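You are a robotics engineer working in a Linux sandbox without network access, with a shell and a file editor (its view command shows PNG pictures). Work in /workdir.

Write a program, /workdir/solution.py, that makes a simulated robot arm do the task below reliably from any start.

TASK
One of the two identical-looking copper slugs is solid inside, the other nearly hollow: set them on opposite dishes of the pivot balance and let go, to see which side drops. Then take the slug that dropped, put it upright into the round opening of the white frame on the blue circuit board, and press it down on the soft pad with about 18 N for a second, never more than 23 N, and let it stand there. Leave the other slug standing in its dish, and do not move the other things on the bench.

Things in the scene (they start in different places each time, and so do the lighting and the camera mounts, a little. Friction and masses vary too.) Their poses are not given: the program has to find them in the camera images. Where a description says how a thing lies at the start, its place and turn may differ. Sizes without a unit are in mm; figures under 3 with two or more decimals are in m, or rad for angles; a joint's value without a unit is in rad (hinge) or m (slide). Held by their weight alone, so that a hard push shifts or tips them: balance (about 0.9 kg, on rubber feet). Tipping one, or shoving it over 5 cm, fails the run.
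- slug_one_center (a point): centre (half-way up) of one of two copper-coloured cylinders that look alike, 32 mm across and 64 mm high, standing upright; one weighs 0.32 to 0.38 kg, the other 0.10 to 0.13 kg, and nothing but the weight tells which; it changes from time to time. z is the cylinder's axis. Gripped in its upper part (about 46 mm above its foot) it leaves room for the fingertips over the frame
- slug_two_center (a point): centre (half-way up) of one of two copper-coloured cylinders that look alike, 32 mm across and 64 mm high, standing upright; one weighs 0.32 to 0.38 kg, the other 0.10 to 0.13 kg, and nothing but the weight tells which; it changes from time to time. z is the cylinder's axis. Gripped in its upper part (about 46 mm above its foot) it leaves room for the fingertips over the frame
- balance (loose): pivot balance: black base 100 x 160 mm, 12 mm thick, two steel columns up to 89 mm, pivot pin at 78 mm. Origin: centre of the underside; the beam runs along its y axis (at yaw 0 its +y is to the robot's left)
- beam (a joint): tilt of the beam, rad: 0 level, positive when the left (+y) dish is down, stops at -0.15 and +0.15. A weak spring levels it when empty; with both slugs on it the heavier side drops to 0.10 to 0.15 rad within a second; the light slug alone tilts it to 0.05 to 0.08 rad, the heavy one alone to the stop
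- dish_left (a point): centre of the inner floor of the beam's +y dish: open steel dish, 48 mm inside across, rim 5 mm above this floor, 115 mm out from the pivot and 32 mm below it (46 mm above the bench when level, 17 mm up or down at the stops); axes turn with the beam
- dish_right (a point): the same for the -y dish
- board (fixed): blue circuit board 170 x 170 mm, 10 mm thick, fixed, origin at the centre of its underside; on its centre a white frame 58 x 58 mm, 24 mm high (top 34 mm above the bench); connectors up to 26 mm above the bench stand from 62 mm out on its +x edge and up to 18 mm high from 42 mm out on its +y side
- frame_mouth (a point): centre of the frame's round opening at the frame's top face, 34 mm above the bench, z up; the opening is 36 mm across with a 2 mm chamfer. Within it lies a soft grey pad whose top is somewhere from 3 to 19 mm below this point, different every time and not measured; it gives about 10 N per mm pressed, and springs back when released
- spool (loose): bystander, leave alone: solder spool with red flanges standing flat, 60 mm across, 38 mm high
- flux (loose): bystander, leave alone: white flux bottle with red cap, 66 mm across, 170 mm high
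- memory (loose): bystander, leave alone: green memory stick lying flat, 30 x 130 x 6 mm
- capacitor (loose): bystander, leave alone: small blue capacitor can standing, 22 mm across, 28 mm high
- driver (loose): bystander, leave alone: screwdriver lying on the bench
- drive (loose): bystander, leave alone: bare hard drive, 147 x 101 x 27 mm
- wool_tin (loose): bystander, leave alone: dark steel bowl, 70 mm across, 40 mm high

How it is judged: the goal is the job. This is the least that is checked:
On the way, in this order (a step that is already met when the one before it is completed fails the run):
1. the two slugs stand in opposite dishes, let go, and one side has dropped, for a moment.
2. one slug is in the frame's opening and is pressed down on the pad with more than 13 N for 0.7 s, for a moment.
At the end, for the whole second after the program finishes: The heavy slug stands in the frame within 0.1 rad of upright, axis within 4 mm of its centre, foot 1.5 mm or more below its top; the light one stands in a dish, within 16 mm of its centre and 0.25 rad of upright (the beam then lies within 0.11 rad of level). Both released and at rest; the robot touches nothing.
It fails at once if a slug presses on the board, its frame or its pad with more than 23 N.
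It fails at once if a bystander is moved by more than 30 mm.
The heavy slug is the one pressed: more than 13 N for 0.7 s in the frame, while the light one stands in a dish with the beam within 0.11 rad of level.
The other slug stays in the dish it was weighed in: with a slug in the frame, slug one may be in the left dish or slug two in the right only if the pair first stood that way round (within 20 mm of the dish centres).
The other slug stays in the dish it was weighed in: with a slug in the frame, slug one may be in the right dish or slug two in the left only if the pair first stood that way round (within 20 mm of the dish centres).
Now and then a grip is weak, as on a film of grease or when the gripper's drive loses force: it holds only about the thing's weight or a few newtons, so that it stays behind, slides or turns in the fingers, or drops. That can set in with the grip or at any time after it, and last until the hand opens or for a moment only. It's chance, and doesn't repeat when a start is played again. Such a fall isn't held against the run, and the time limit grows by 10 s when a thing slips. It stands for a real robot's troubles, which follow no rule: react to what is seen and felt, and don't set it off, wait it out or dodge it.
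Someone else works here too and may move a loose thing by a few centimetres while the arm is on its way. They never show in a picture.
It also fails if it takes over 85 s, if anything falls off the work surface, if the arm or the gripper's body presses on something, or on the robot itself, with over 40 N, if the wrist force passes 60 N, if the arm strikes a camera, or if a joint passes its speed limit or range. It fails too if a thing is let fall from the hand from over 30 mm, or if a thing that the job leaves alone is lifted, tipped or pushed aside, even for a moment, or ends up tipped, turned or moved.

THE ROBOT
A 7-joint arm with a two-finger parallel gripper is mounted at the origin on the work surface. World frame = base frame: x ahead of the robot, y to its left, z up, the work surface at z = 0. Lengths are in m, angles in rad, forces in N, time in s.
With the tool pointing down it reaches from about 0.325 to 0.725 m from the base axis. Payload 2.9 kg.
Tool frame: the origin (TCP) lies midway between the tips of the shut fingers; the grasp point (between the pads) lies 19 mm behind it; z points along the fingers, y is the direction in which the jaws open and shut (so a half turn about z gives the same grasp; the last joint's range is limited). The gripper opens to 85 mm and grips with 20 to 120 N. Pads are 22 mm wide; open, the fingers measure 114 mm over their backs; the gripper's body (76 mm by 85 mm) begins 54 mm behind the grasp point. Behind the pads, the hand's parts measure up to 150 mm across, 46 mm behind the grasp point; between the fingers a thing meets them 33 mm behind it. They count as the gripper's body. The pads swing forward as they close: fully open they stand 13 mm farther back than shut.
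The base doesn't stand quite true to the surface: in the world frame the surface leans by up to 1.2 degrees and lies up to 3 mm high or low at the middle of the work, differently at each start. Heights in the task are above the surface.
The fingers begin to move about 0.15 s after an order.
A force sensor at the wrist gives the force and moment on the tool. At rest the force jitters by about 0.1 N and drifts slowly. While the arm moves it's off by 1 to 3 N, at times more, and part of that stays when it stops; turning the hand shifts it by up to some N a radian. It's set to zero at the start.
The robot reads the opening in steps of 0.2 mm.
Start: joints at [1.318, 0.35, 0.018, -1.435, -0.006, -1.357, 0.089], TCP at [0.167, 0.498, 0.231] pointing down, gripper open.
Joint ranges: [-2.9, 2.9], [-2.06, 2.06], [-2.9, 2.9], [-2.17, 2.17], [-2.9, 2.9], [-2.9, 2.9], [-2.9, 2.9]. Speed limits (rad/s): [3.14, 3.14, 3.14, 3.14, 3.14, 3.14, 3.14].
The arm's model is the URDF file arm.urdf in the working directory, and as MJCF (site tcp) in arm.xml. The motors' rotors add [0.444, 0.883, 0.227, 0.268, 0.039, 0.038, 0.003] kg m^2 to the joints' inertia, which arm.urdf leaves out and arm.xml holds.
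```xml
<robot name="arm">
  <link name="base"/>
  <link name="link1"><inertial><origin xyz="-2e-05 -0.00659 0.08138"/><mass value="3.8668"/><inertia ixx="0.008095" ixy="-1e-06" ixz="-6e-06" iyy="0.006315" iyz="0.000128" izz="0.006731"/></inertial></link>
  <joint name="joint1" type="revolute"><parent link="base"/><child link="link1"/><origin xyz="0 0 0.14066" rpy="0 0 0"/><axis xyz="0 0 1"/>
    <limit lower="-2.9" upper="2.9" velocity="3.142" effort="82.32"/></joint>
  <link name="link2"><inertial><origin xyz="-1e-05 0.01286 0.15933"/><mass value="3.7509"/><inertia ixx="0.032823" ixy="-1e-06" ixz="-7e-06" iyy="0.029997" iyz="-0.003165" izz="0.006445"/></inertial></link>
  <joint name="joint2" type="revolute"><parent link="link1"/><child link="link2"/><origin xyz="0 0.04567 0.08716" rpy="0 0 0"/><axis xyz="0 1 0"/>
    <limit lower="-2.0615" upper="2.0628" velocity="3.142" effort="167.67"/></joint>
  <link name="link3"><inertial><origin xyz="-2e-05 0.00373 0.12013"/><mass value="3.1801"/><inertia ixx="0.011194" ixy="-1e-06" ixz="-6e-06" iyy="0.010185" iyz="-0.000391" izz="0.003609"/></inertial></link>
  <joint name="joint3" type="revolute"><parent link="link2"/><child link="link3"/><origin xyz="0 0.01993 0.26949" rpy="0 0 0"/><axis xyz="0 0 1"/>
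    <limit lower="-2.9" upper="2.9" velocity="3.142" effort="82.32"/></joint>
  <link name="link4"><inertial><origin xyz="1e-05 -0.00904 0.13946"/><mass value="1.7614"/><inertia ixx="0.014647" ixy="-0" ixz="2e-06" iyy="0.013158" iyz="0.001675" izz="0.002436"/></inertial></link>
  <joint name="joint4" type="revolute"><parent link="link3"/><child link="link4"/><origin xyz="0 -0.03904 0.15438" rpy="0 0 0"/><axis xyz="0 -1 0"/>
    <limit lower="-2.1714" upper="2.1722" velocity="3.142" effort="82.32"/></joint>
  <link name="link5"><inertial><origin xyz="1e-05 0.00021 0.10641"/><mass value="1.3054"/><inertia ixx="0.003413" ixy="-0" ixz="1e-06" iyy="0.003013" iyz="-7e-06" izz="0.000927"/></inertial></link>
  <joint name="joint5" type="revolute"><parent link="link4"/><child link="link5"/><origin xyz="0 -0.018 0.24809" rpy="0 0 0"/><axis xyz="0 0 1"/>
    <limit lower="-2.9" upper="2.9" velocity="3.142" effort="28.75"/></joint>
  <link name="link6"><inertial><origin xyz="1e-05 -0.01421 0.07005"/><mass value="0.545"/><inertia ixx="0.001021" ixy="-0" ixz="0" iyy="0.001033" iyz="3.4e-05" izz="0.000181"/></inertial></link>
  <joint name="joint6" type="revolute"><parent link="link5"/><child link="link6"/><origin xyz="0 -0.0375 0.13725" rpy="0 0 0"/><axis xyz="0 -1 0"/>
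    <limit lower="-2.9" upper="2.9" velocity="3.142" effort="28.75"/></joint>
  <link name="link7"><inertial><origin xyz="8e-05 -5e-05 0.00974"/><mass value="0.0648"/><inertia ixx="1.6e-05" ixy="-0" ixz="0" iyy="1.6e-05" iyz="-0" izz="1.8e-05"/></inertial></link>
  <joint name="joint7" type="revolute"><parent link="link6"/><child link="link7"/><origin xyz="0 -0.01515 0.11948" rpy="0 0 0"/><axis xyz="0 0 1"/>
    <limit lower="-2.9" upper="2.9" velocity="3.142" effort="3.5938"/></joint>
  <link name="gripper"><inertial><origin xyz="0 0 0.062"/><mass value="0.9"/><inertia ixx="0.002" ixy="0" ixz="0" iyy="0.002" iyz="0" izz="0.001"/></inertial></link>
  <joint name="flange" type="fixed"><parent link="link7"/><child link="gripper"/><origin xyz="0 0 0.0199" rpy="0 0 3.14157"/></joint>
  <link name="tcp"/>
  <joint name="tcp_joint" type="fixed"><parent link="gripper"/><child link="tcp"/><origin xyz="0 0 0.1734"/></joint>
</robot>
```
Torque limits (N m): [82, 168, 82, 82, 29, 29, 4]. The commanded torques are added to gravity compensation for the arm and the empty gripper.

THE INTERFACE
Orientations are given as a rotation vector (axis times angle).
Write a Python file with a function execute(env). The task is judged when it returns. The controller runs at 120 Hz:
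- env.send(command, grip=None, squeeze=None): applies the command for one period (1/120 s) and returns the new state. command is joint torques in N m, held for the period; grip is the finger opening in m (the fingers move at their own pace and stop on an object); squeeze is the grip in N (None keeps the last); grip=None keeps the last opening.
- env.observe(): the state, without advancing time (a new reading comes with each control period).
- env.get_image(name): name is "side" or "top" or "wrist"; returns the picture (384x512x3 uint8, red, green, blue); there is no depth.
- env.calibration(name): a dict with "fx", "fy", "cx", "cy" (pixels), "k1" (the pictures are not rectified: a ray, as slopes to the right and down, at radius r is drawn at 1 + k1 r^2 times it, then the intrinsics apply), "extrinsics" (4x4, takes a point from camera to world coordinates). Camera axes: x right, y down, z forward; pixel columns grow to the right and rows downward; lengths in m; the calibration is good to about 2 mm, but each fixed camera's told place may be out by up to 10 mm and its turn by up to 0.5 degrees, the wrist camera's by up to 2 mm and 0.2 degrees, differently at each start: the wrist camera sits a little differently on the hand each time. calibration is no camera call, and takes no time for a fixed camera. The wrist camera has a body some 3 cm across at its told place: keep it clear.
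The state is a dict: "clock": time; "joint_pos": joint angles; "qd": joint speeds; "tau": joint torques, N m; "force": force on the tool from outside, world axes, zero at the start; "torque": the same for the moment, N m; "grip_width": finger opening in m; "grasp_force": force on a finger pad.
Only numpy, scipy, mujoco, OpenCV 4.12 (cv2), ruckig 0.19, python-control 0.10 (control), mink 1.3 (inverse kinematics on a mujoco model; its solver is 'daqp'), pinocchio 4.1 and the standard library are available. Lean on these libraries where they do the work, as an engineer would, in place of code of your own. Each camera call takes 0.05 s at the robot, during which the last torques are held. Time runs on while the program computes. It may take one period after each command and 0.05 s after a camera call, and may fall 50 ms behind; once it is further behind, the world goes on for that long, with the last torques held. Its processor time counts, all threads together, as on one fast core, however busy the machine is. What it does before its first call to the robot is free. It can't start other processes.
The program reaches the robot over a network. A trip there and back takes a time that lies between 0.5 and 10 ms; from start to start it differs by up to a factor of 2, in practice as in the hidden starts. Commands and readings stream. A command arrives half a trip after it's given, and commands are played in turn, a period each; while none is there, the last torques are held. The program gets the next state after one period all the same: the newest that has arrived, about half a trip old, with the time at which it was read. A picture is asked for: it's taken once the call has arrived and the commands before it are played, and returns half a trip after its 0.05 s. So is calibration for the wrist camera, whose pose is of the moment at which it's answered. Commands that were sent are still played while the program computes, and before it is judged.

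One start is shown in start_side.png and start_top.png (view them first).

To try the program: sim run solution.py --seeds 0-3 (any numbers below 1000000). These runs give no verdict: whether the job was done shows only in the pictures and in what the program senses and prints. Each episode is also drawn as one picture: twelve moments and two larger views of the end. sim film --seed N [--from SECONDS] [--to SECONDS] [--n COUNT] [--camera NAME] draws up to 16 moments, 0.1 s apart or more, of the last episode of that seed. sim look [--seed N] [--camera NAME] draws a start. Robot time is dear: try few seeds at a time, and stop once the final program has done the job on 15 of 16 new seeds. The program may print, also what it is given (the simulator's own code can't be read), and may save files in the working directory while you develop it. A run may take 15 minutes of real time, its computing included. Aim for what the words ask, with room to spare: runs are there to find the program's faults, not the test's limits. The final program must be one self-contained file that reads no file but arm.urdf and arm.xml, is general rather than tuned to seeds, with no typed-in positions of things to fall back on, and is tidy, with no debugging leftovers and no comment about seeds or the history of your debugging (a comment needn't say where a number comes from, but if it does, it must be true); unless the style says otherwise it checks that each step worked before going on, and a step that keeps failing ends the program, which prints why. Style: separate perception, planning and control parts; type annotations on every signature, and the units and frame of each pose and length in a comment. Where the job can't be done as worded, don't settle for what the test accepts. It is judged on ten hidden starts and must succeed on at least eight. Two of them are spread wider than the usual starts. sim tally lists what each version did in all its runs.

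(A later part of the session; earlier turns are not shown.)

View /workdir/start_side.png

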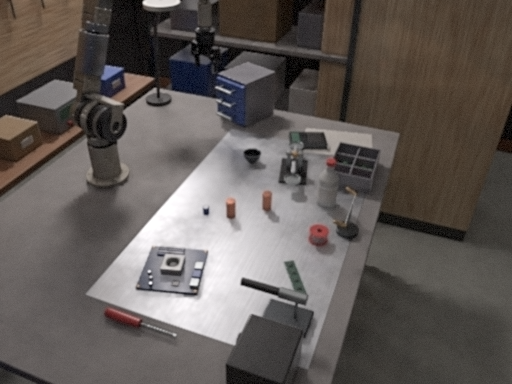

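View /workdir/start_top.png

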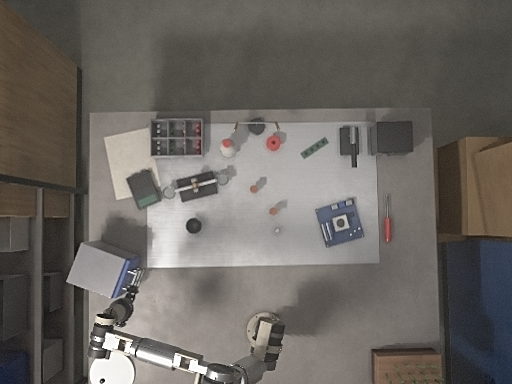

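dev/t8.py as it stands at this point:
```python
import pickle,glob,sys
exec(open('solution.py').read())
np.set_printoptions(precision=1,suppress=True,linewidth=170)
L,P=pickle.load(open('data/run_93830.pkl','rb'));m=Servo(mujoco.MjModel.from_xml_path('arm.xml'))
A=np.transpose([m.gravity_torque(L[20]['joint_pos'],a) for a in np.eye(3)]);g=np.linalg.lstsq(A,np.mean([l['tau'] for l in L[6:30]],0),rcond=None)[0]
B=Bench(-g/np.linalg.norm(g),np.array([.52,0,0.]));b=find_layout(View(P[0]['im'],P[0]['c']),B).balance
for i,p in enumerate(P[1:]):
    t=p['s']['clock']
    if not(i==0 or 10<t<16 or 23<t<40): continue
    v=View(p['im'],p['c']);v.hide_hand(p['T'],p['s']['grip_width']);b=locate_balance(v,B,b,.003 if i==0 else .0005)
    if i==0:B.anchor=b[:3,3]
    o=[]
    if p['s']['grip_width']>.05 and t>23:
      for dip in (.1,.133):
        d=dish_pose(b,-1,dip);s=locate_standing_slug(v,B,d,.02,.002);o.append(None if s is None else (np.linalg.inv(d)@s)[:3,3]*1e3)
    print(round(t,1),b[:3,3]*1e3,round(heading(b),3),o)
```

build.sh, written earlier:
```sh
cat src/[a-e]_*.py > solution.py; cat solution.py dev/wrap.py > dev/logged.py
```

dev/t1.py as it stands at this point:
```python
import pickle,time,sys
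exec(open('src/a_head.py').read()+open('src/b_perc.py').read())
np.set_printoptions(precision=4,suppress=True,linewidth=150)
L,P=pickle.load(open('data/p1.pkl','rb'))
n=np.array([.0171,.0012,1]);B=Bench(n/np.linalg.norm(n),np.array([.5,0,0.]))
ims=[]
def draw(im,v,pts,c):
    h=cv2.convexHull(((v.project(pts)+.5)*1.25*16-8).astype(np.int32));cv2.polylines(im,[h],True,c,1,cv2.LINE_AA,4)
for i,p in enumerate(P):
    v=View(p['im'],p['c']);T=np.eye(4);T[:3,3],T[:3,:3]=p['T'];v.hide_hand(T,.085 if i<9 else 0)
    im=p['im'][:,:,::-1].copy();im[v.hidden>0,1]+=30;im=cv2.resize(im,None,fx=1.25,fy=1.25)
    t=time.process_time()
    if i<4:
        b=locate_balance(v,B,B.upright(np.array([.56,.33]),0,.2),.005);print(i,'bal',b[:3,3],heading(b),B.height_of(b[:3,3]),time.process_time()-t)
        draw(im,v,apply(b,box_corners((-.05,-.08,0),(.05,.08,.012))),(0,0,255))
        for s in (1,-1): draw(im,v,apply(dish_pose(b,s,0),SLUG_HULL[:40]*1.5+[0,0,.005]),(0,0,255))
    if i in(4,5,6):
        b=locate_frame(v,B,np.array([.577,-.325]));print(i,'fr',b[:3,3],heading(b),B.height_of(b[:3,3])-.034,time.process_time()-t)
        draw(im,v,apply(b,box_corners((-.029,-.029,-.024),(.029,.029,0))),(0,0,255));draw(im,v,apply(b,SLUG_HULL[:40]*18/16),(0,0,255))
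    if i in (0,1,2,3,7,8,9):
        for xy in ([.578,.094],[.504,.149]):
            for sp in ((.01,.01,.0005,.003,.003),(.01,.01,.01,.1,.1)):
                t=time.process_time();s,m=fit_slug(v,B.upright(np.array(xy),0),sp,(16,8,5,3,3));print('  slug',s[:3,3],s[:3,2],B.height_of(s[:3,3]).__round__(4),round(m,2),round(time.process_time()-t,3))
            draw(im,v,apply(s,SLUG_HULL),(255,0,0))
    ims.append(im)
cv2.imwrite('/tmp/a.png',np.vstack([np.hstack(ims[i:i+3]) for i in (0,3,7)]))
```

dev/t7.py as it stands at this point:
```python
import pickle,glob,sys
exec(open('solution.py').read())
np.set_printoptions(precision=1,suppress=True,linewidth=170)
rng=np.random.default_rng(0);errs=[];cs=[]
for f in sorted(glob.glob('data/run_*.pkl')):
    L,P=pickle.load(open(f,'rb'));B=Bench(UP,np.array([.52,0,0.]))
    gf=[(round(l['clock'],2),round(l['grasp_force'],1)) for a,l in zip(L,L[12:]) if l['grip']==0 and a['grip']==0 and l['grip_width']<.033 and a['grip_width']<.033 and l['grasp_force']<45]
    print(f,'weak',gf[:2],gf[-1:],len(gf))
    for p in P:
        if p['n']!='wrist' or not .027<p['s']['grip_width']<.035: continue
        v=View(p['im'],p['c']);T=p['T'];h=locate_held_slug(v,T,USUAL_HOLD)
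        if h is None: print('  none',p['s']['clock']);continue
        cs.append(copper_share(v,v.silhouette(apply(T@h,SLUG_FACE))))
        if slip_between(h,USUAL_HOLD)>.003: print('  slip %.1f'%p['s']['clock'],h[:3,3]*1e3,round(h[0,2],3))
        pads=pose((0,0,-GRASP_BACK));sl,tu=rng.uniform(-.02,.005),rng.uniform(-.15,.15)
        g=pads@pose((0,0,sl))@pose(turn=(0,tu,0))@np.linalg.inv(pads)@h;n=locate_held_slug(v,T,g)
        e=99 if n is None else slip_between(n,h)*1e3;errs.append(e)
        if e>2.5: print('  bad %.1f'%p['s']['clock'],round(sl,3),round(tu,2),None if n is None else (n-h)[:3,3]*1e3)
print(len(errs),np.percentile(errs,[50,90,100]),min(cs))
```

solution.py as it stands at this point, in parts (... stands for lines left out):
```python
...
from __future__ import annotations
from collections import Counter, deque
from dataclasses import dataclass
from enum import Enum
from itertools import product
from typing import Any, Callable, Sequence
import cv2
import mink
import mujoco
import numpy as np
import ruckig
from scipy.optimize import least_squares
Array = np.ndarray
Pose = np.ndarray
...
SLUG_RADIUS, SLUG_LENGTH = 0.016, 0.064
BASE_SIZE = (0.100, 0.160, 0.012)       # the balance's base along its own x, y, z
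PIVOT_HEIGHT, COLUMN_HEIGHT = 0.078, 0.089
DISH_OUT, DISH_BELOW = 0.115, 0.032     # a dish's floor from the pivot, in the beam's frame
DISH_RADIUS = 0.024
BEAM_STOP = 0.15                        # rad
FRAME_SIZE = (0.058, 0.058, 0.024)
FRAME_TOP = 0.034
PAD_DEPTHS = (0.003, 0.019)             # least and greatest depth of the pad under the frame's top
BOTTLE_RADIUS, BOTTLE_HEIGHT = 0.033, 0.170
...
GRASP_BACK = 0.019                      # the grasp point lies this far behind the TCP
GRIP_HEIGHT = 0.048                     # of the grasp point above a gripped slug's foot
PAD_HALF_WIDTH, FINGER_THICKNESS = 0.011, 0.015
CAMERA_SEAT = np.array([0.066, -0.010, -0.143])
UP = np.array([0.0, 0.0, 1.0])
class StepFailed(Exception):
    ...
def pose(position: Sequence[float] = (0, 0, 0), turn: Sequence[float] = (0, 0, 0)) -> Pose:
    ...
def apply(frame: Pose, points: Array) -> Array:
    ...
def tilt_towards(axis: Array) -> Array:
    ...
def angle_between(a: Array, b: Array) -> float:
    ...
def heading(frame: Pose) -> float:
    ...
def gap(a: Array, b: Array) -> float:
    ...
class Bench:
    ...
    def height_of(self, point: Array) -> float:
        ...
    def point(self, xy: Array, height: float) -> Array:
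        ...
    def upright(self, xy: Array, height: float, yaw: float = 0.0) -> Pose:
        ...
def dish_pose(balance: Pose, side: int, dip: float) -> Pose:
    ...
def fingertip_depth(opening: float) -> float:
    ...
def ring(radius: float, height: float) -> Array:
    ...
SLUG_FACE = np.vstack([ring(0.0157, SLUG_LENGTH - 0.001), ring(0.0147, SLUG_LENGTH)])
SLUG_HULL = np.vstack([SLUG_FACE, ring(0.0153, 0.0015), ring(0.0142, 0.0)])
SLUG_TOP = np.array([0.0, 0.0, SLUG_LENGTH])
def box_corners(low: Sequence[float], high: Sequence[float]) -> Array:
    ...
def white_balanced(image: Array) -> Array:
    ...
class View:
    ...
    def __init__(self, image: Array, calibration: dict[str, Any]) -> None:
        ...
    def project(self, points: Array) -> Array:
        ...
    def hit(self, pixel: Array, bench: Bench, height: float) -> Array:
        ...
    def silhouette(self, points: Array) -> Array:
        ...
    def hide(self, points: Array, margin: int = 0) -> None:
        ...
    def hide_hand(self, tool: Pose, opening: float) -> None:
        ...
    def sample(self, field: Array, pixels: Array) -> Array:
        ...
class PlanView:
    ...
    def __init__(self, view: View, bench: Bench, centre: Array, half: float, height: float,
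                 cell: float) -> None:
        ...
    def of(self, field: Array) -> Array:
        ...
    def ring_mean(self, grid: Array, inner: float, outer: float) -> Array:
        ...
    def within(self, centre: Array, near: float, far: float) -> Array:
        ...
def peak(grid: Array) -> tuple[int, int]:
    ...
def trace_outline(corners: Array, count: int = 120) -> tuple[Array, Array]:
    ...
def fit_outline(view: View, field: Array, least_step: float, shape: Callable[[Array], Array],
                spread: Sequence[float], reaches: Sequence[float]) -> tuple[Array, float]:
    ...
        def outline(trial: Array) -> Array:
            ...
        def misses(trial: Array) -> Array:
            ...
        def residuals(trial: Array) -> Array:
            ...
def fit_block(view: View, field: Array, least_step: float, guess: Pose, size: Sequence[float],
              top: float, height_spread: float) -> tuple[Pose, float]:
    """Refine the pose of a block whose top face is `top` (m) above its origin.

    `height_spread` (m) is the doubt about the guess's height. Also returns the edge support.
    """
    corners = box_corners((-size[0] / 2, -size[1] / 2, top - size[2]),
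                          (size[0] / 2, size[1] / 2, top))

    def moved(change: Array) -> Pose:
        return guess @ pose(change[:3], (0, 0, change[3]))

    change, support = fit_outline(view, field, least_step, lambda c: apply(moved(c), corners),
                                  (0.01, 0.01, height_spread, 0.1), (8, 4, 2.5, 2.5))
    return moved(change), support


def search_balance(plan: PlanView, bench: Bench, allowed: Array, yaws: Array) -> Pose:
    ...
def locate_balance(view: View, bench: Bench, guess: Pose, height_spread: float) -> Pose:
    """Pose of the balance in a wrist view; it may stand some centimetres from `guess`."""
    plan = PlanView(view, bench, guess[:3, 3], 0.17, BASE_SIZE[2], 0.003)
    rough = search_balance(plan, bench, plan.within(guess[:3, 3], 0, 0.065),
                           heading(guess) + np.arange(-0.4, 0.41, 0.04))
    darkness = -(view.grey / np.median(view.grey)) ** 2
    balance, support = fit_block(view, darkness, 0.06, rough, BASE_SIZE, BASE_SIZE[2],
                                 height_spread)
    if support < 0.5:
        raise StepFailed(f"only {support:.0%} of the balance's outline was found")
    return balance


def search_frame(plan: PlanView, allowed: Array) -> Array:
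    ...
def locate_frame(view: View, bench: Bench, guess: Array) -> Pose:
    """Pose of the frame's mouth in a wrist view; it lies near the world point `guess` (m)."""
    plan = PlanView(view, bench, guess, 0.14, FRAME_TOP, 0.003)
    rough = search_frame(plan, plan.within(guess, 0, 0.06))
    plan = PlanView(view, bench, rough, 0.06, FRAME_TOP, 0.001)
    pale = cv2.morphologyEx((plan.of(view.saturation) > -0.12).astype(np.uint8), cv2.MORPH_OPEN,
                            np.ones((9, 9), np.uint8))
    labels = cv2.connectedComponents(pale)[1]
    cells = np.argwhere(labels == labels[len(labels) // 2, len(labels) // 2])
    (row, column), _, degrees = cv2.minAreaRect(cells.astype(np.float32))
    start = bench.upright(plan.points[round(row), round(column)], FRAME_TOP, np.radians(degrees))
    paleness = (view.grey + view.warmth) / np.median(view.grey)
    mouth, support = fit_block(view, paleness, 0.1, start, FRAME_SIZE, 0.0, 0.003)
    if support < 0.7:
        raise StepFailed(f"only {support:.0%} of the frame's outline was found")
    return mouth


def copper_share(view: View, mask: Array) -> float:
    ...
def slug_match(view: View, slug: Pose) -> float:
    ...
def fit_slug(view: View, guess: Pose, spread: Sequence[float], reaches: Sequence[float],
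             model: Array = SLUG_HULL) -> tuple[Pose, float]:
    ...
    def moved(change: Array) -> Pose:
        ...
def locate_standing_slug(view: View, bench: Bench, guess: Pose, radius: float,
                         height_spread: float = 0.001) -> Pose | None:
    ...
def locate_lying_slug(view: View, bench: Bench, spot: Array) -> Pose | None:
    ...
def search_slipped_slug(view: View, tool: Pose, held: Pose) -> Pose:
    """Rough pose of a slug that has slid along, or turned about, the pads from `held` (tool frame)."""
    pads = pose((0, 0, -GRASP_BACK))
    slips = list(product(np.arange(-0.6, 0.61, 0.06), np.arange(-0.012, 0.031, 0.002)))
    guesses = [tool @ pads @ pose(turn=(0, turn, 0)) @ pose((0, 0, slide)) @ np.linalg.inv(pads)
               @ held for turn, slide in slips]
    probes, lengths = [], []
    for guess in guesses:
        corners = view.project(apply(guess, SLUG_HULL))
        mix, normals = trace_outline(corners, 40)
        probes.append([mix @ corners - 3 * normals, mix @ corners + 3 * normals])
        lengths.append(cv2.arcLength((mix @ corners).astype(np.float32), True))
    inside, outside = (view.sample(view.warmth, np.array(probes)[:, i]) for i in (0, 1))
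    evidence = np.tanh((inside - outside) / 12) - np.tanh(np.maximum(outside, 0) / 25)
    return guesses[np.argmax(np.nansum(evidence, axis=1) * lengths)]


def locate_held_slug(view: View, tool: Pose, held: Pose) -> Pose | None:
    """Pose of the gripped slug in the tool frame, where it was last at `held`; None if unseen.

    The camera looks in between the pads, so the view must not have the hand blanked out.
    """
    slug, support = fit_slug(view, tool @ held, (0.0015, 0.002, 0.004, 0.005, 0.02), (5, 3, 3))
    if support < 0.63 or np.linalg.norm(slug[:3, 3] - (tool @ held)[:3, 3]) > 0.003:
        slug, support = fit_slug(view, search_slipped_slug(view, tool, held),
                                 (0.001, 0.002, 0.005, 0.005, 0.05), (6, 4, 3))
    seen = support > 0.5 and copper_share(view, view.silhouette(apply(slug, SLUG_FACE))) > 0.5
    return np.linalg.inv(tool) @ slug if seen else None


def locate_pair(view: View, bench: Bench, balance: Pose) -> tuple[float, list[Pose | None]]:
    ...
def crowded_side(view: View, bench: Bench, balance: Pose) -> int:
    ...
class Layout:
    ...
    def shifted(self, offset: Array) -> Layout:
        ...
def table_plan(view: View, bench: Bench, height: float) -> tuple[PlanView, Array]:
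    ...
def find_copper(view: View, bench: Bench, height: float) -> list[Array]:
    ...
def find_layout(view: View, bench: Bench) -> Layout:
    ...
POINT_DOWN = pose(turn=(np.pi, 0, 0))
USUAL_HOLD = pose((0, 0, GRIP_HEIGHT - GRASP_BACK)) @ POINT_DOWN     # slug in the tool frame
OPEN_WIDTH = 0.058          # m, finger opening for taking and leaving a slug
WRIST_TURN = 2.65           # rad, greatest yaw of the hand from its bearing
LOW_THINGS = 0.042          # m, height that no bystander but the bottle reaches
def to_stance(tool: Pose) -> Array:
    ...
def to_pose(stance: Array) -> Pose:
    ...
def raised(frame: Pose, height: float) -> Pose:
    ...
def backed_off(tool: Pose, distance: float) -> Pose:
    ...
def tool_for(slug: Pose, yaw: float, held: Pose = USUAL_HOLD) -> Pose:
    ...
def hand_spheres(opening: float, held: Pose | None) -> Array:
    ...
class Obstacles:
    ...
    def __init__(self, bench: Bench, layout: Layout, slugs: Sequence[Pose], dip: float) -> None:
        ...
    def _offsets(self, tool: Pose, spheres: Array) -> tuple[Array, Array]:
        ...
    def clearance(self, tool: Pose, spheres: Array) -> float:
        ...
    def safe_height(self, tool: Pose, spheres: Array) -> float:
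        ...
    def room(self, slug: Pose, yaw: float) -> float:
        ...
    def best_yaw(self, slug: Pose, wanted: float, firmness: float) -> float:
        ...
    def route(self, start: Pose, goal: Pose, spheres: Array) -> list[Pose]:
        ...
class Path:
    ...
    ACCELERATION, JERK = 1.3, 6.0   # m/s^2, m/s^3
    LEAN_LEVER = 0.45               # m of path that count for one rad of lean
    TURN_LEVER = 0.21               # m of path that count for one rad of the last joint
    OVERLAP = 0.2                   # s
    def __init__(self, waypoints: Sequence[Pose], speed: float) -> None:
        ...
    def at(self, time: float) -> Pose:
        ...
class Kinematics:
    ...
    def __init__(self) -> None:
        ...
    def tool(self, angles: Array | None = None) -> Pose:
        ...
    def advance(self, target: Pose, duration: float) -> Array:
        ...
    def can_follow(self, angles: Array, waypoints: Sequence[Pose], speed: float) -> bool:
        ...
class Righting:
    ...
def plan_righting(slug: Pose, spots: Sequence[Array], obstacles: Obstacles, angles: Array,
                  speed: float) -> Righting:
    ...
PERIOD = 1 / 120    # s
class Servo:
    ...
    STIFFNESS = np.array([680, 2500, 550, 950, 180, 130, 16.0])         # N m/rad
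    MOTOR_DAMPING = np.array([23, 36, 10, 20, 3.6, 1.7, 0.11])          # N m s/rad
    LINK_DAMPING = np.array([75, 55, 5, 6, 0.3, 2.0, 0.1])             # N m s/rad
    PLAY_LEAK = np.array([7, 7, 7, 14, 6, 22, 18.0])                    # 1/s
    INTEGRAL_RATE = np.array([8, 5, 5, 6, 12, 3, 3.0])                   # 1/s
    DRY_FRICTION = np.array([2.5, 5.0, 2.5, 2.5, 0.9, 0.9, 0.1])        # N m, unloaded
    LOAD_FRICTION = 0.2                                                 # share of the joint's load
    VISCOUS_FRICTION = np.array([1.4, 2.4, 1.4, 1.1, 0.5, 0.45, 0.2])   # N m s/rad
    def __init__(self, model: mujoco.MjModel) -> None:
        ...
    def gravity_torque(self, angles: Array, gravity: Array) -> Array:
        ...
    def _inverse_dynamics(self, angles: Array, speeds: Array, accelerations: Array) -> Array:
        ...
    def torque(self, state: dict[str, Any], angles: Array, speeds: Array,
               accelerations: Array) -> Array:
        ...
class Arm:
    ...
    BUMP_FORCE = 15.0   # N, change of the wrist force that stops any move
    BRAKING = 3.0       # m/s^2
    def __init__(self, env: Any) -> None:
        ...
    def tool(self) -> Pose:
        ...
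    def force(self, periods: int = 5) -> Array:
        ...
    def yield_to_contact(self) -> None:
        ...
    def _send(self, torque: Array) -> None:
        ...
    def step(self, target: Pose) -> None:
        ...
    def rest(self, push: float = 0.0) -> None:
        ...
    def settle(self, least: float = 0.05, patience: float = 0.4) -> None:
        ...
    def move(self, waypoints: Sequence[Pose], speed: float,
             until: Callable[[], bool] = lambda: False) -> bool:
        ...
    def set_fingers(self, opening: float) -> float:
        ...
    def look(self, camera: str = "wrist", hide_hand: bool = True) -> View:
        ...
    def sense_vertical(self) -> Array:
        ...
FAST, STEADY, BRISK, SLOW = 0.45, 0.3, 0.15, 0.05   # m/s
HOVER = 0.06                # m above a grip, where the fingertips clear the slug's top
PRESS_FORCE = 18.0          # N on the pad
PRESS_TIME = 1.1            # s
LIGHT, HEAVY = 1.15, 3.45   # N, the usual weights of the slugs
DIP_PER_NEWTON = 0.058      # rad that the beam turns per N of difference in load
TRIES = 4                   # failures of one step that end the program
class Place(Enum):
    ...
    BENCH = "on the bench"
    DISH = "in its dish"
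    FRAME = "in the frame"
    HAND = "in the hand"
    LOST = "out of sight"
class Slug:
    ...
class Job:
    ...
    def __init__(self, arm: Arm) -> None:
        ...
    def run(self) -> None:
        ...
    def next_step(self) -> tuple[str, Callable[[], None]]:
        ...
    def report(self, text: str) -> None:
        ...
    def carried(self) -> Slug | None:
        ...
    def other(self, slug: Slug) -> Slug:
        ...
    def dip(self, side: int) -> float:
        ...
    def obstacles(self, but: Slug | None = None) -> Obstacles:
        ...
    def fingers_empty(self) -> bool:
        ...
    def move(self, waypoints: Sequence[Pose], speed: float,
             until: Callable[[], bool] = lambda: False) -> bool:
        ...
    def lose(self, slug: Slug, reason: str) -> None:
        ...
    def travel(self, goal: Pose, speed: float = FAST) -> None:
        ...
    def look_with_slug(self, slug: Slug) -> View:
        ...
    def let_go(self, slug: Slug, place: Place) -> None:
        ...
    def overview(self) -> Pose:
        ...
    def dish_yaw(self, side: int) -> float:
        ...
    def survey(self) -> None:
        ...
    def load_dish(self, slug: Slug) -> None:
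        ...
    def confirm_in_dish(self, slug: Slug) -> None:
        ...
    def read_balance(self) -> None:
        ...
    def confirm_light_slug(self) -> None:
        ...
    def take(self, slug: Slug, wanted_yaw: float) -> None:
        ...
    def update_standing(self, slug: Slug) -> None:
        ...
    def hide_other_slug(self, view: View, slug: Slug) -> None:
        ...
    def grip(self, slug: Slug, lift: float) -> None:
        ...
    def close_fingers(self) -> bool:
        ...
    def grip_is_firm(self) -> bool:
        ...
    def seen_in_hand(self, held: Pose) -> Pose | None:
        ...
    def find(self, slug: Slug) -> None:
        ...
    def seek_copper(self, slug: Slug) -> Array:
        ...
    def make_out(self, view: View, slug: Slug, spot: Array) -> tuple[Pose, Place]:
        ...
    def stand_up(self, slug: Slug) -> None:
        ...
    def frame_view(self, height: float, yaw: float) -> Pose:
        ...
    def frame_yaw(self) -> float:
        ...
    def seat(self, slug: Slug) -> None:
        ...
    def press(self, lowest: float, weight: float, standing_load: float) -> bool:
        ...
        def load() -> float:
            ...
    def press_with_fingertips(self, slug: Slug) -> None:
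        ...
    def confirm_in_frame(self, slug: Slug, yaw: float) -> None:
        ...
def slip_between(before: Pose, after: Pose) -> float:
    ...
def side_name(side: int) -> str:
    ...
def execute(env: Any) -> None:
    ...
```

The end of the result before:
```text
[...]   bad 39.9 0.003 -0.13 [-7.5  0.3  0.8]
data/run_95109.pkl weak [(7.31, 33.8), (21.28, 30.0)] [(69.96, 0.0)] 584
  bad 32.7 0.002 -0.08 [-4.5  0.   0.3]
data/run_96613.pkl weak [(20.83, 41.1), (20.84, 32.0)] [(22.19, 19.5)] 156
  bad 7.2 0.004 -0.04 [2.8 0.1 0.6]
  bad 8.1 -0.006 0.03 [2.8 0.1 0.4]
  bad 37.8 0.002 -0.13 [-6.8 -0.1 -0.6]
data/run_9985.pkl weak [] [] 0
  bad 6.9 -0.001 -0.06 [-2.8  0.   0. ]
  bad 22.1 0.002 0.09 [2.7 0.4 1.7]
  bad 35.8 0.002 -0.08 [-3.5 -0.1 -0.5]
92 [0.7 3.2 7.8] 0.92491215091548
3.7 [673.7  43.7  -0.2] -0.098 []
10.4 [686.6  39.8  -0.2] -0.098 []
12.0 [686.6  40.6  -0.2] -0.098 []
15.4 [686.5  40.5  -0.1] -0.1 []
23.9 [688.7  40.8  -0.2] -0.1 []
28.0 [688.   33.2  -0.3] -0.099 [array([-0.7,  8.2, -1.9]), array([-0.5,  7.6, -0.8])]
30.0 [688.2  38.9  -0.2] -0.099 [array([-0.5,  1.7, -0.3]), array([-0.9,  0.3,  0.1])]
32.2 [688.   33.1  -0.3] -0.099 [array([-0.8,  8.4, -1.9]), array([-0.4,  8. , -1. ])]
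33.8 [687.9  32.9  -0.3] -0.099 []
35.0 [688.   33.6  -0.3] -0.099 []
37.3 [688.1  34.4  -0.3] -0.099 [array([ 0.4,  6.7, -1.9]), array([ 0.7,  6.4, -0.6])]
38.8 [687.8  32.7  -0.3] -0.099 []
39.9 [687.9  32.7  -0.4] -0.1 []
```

```bash
cd /workdir; cat >> dev/t8.py <<'E'
p=[p for p in P if abs(p['s']['clock']-28)<.1][0];v=View(p['im'],p['c']);v.hide_hand(p['T'],.058)
plan=PlanView(v,B,b[:3,3],.17,.012,.003);r=search_balance(plan,B,plan.within(b[:3,3],0,.065),heading(b)+np.arange(-.4,.41,.04));print(r[:3,3]*1e3,heading(r))
im=cv2.resize(p['im'][:,:,::-1],None,fx=3,fy=3,interpolation=cv2.INTER_CUBIC)
f=locate_balance(v,B,b,.0005)
for x,c in((r,(0,255,0)),(f,(0,0,255))):
    for z in (0,.012): cv2.polylines(im,[(v.project(apply(x,np.array([[-.05,-.08,z],[.05,-.08,z],[.05,.08,z],[-.05,.08,z]])))*3+1).astype(np.int32)],True,c)
cv2.imwrite('/tmp/a.png',im[:700,400:1200])
E
python dev/t8.py | tail -1
```

View /tmp/a.png

```text
[688.9  39.7  -0.1] -0.09965154126092746
```

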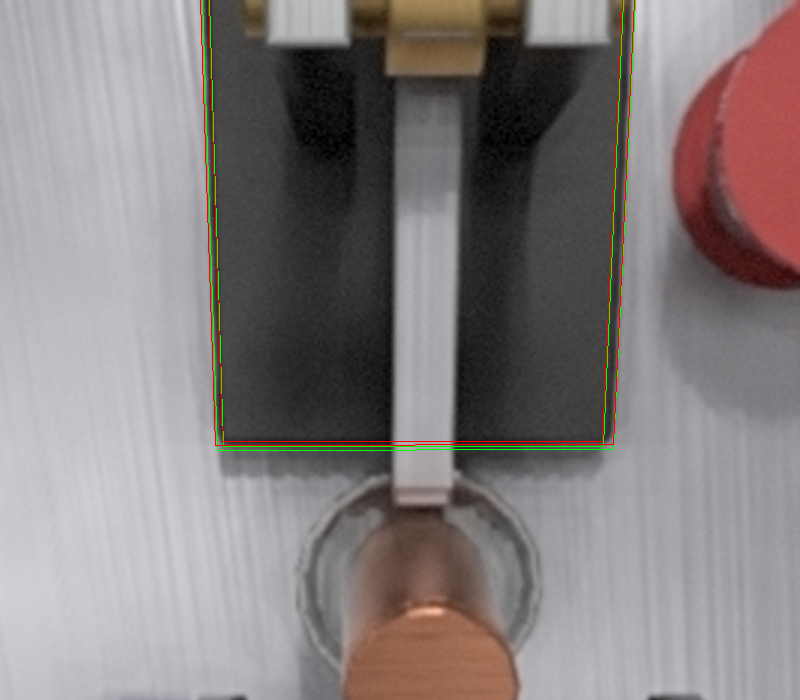

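```bash
cd /workdir; python - <<'E'
s=open('src/b_perc.py').read()
s=s.replace('''              top: float, height_spread: float) -> tuple[Pose, float]:''','''              top: float, height_spread: float, reaches: Sequence[float]) -> tuple[Pose, float]:''').replace("height_spread, 0.1), (8, 4, 2.5, 2.5))","height_spread, 0.1), reaches)")
s=s.replace("FRAME_SIZE, 0.0, 0.003)","FRAME_SIZE, 0.0, 0.003, (8, 4, 2.5))")
a=s.index('    darkness = -(view.grey');b=s.index('    if support < 0.5:\n        raise StepFailed(f"only {support:.0%} of the balance')
s=s[:a]+'''    # A shadow's far edge can be the stronger one, so first seek where the base's own shade ends.
    inside = np.array([[(x, y, BASE_SIZE[2]) for x in (-0.04, -0.025, 0.025, 0.04)]
                       for y in np.linspace(-0.06, 0.06, 13)])
    shades = view.sample(view.grey, view.project(apply(rough, inside)))
    if np.isnan(shades).all():
        raise StepFailed("the balance is not in sight")
    limit = 1.4 * np.nanmedian(shades) + 10
    rough, _ = fit_block(view, -np.minimum(view.grey / limit, 1), 0.06, rough, BASE_SIZE,
                         BASE_SIZE[2], 0.0005, (12, 5))
    balance, support = fit_block(view, -(view.grey / limit) ** 2, 0.1, rough, BASE_SIZE,
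                                 BASE_SIZE[2], height_spread, (2.5, 2.5))
'''+s[b:]
a=s.index('    slug, support = fit_slug(view, tool @ held, (0.0015');b=s.index('    seen = support > 0.5')
s=s[:a]+'''    slug, support = fit_slug(view, search_slipped_slug(view, tool, held),
                             (0.001, 0.002, 0.004, 0.005, 0.02), (6, 4, 3))
'''+s[b:]
s=s.replace("np.arange(-0.6, 0.61, 0.06), np.arange(-0.012, 0.031, 0.002)","np.arange(-0.42, 0.43, 0.06), np.arange(-0.01, 0.031, 0.002)")
open('src/b_perc.py','w').write(s)
E
sh build.sh; python dev/t7.py
cat > dev/t9.py <<'E'
import pickle,glob,sys
exec(open('solution.py').read())
np.set_printoptions(precision=1,suppress=True,linewidth=200)
rng=np.random.default_rng(0)
for f in sorted(glob.glob('data/run_*.pkl')):
    L,P=pickle.load(open(f,'rb'));m=Servo(mujoco.MjModel.from_xml_path('arm.xml'))
    A=np.transpose([m.gravity_torque(L[20]['joint_pos'],a) for a in np.eye(3)]);g=np.linalg.lstsq(A,np.mean([l['tau'] for l in L[6:24]],0),rcond=None)[0]
    B=Bench(-g/np.linalg.norm(g),np.array([.52,0,0.]));b=find_layout(View(P[0]['im'],P[0]['c']),B).balance;o=[];w=0
    for i,p in enumerate(P[1:]):
        if p['n']!='wrist':continue
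        T=p['T'];l=(np.linalg.inv(b)@T)[:3,3]
        if i and not(abs(l[0])<.03 and .08<abs(l[1])<.15 or l[2]>.22 and abs(l[1])<.03 and abs(l[0])<.07): continue
        v=View(p['im'],p['c']);v.hide_hand(T,p['s']['grip_width'])
        if p['s']['grip_width']<.04: v.hide(apply(T@USUAL_HOLD,SLUG_HULL),4)
        try:
            b=locate_balance(v,B,b,.003 if i==0 else .0005)
            if i==0: B.anchor=b[:3,3];print(f,'z',round(b[2,3]*1e3,1),end=' ')
            for k in range(2): w=max(w,gap(locate_balance(v,B,b@pose((*rng.uniform(-.035,.035,2),0),(0,0,rng.uniform(-.2,.2))),.0005)[:3,3],b[:3,3]))
        except StepFailed as e: print(p['s']['clock'],e)
        o.append(b[:2,3]*1e3)
        if i and l[2]>.22: d,pr=locate_pair(v,B,b);print('dip %.3f'%d,end=' ')
    o=np.array(o);o-=np.median(o,0);print('worst reinit %.1f'%(w*1e3));print(o.T)
E
python dev/t9.py
```

```text
data/run_10398.pkl weak [] [] 0
data/run_27257.pkl weak [] [] 0
  none 10.8167
  none 22.0333
data/run_53329.pkl weak [] [] 0
  bad 22.2 -0.007 -0.06 [2.6 0.1 0.1]
  bad 30.6 -0.008 0.12 [ 2.6  0.2 -0.1]
  slip 31.8 [ 5.3  1.6 28.9] -0.116
  bad 31.8 0.003 -0.04 [-2.9 -0.1  0.5]
  slip 36.1 [ 5.5  1.3 28.2] -0.115
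  bad 36.1 -0.005 -0.05 [-3.  -0.3  0.2]
data/run_59071.pkl weak [(7.03, 33.3), (7.04, 23.9)] [(68.22, 0.0)] 614
  slip 7.6 [ 2.   1.2 31.5] -0.046
data/run_72306.pkl weak [] [] 0
data/run_7661.pkl weak [] [] 0
  slip 31.1 [ 5.3  1.  28.9] -0.117
  bad 31.1 -0.002 0.13 [-3.2 -0.4  0.5]
  slip 34.7 [ 5.1  0.6 28.8] -0.114
  bad 34.7 -0.017 0.07 [-3.1 -0.1  0.4]
data/run_93830.pkl weak [(34.27, 44.1), (34.28, 32.2)] [(34.36, 4.4)] 11
  slip 35.0 [-0.3  1.5 35.7] 0.007
data/run_95109.pkl weak [(7.31, 33.8), (21.28, 30.0)] [(69.96, 0.0)] 584
data/run_96613.pkl weak [(20.83, 41.1), (20.84, 32.0)] [(22.19, 19.5)] 156
data/run_9985.pkl weak [] [] 0
90 [0.8 1.9 3.3] 0.9242016160061562
data/run_10398.pkl z -3.0 dip 0.148 worst reinit 2.5
[[-1.5 -0.5  2.   0.1 -0.1 -1.4  1.9  2. ]
 [-0.3  0.3  0.8 -3.  -2.9 -0.4  1.5  0.5]]
data/run_27257.pkl z 0.5 dip 0.147 worst reinit 5.5
[[ 0.4 -0.1 -0.2  2.1 -0.1  0.7 -0.2  0.   1.4]
 [-0.2  0.   0.4  3.  -2.4 -0.1  0.2  0.4 -2.3]]
data/run_53329.pkl z -1.6 dip 0.150 worst reinit 1.9
[[ 0.9 -0.9 -0.8  2.   2.   0.8 -0.9 -0.8 -0.9  2.2]
 [-1.4 -0.3 -0.9  0.6  0.7 -1.4 -0.2  0.2  0.2  0.5]]
data/run_59071.pkl z -0.5 dip -0.150 worst reinit 0.0
[[-0.6 -0.1 -0.   1.   1.  -0.6  1.   1.   0. ]
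 [ 0.   1.4  1.2 -0.4 -0.4  0.  -0.6 -0.6  1.2]]
data/run_72306.pkl z -0.9 dip 0.139 worst reinit 7.0
[[-18.6   0.1  -0.6  -0.3   0.8   0.7   0.8  -1.9  -0.    0.    1. ]
 [  8.7   2.3   0.    1.6  -1.7  -1.9  -1.6  -0.2   2.4   2.5  -1. ]]
data/run_7661.pkl z -3.7 dip 0.150 worst reinit 0.0
[[-0.3  0.5 -0.   0.  -0.  -0.4  0.3  0.2  0.2]
 [ 0.   0.6 -1.1 -0.6 -0.7  0.2 -0.   0.2  0. ]]
data/run_93830.pkl z -0.3 dip -0.100 worst reinit 8.2
[[-14.3  -1.4  -1.8  -1.9   0.7   0.7   0.1   0.2  -0.1   0.7   0.2  -0.2   0.7  -2. ]
 [  5.6   1.7  -0.8  -1.1   2.7   2.8   0.8  -2.   -5.4   2.6  -2.3  -5.6   3.   -1.2]]
data/run_95109.pkl z -1.0 dip -0.136 worst reinit 7.5
[[ 0.   0.   1.1 -0.1 -0.  -0.5  0.  -0.1  1. ]
 [ 0.8  0.   0.5 -2.4 -1.2  0.8 -0.5 -0.2  5.2]]
data/run_96613.pkl z -1.1 dip 0.150 worst reinit 5.3
[[ -2.9   0.   -0.1  -1.1   1.5   0.9   0.3  -0.    0.1  -0.    1.1]
 [-19.8  -0.2   0.1   4.2  -0.6   0.   -1.2   0.1   0.    0.3  -0.5]]
data/run_9985.pkl z -2.2 dip 0.138 worst reinit 0.0
[[-0.6  0.6  0.3 -0.4 -0.3 -0.5  0.3  0.4  0.3 -0.5]
 [ 0.  -0.   0.1 -1.1 -0.7  0.  -0.   0.   0.  -0.7]]
```

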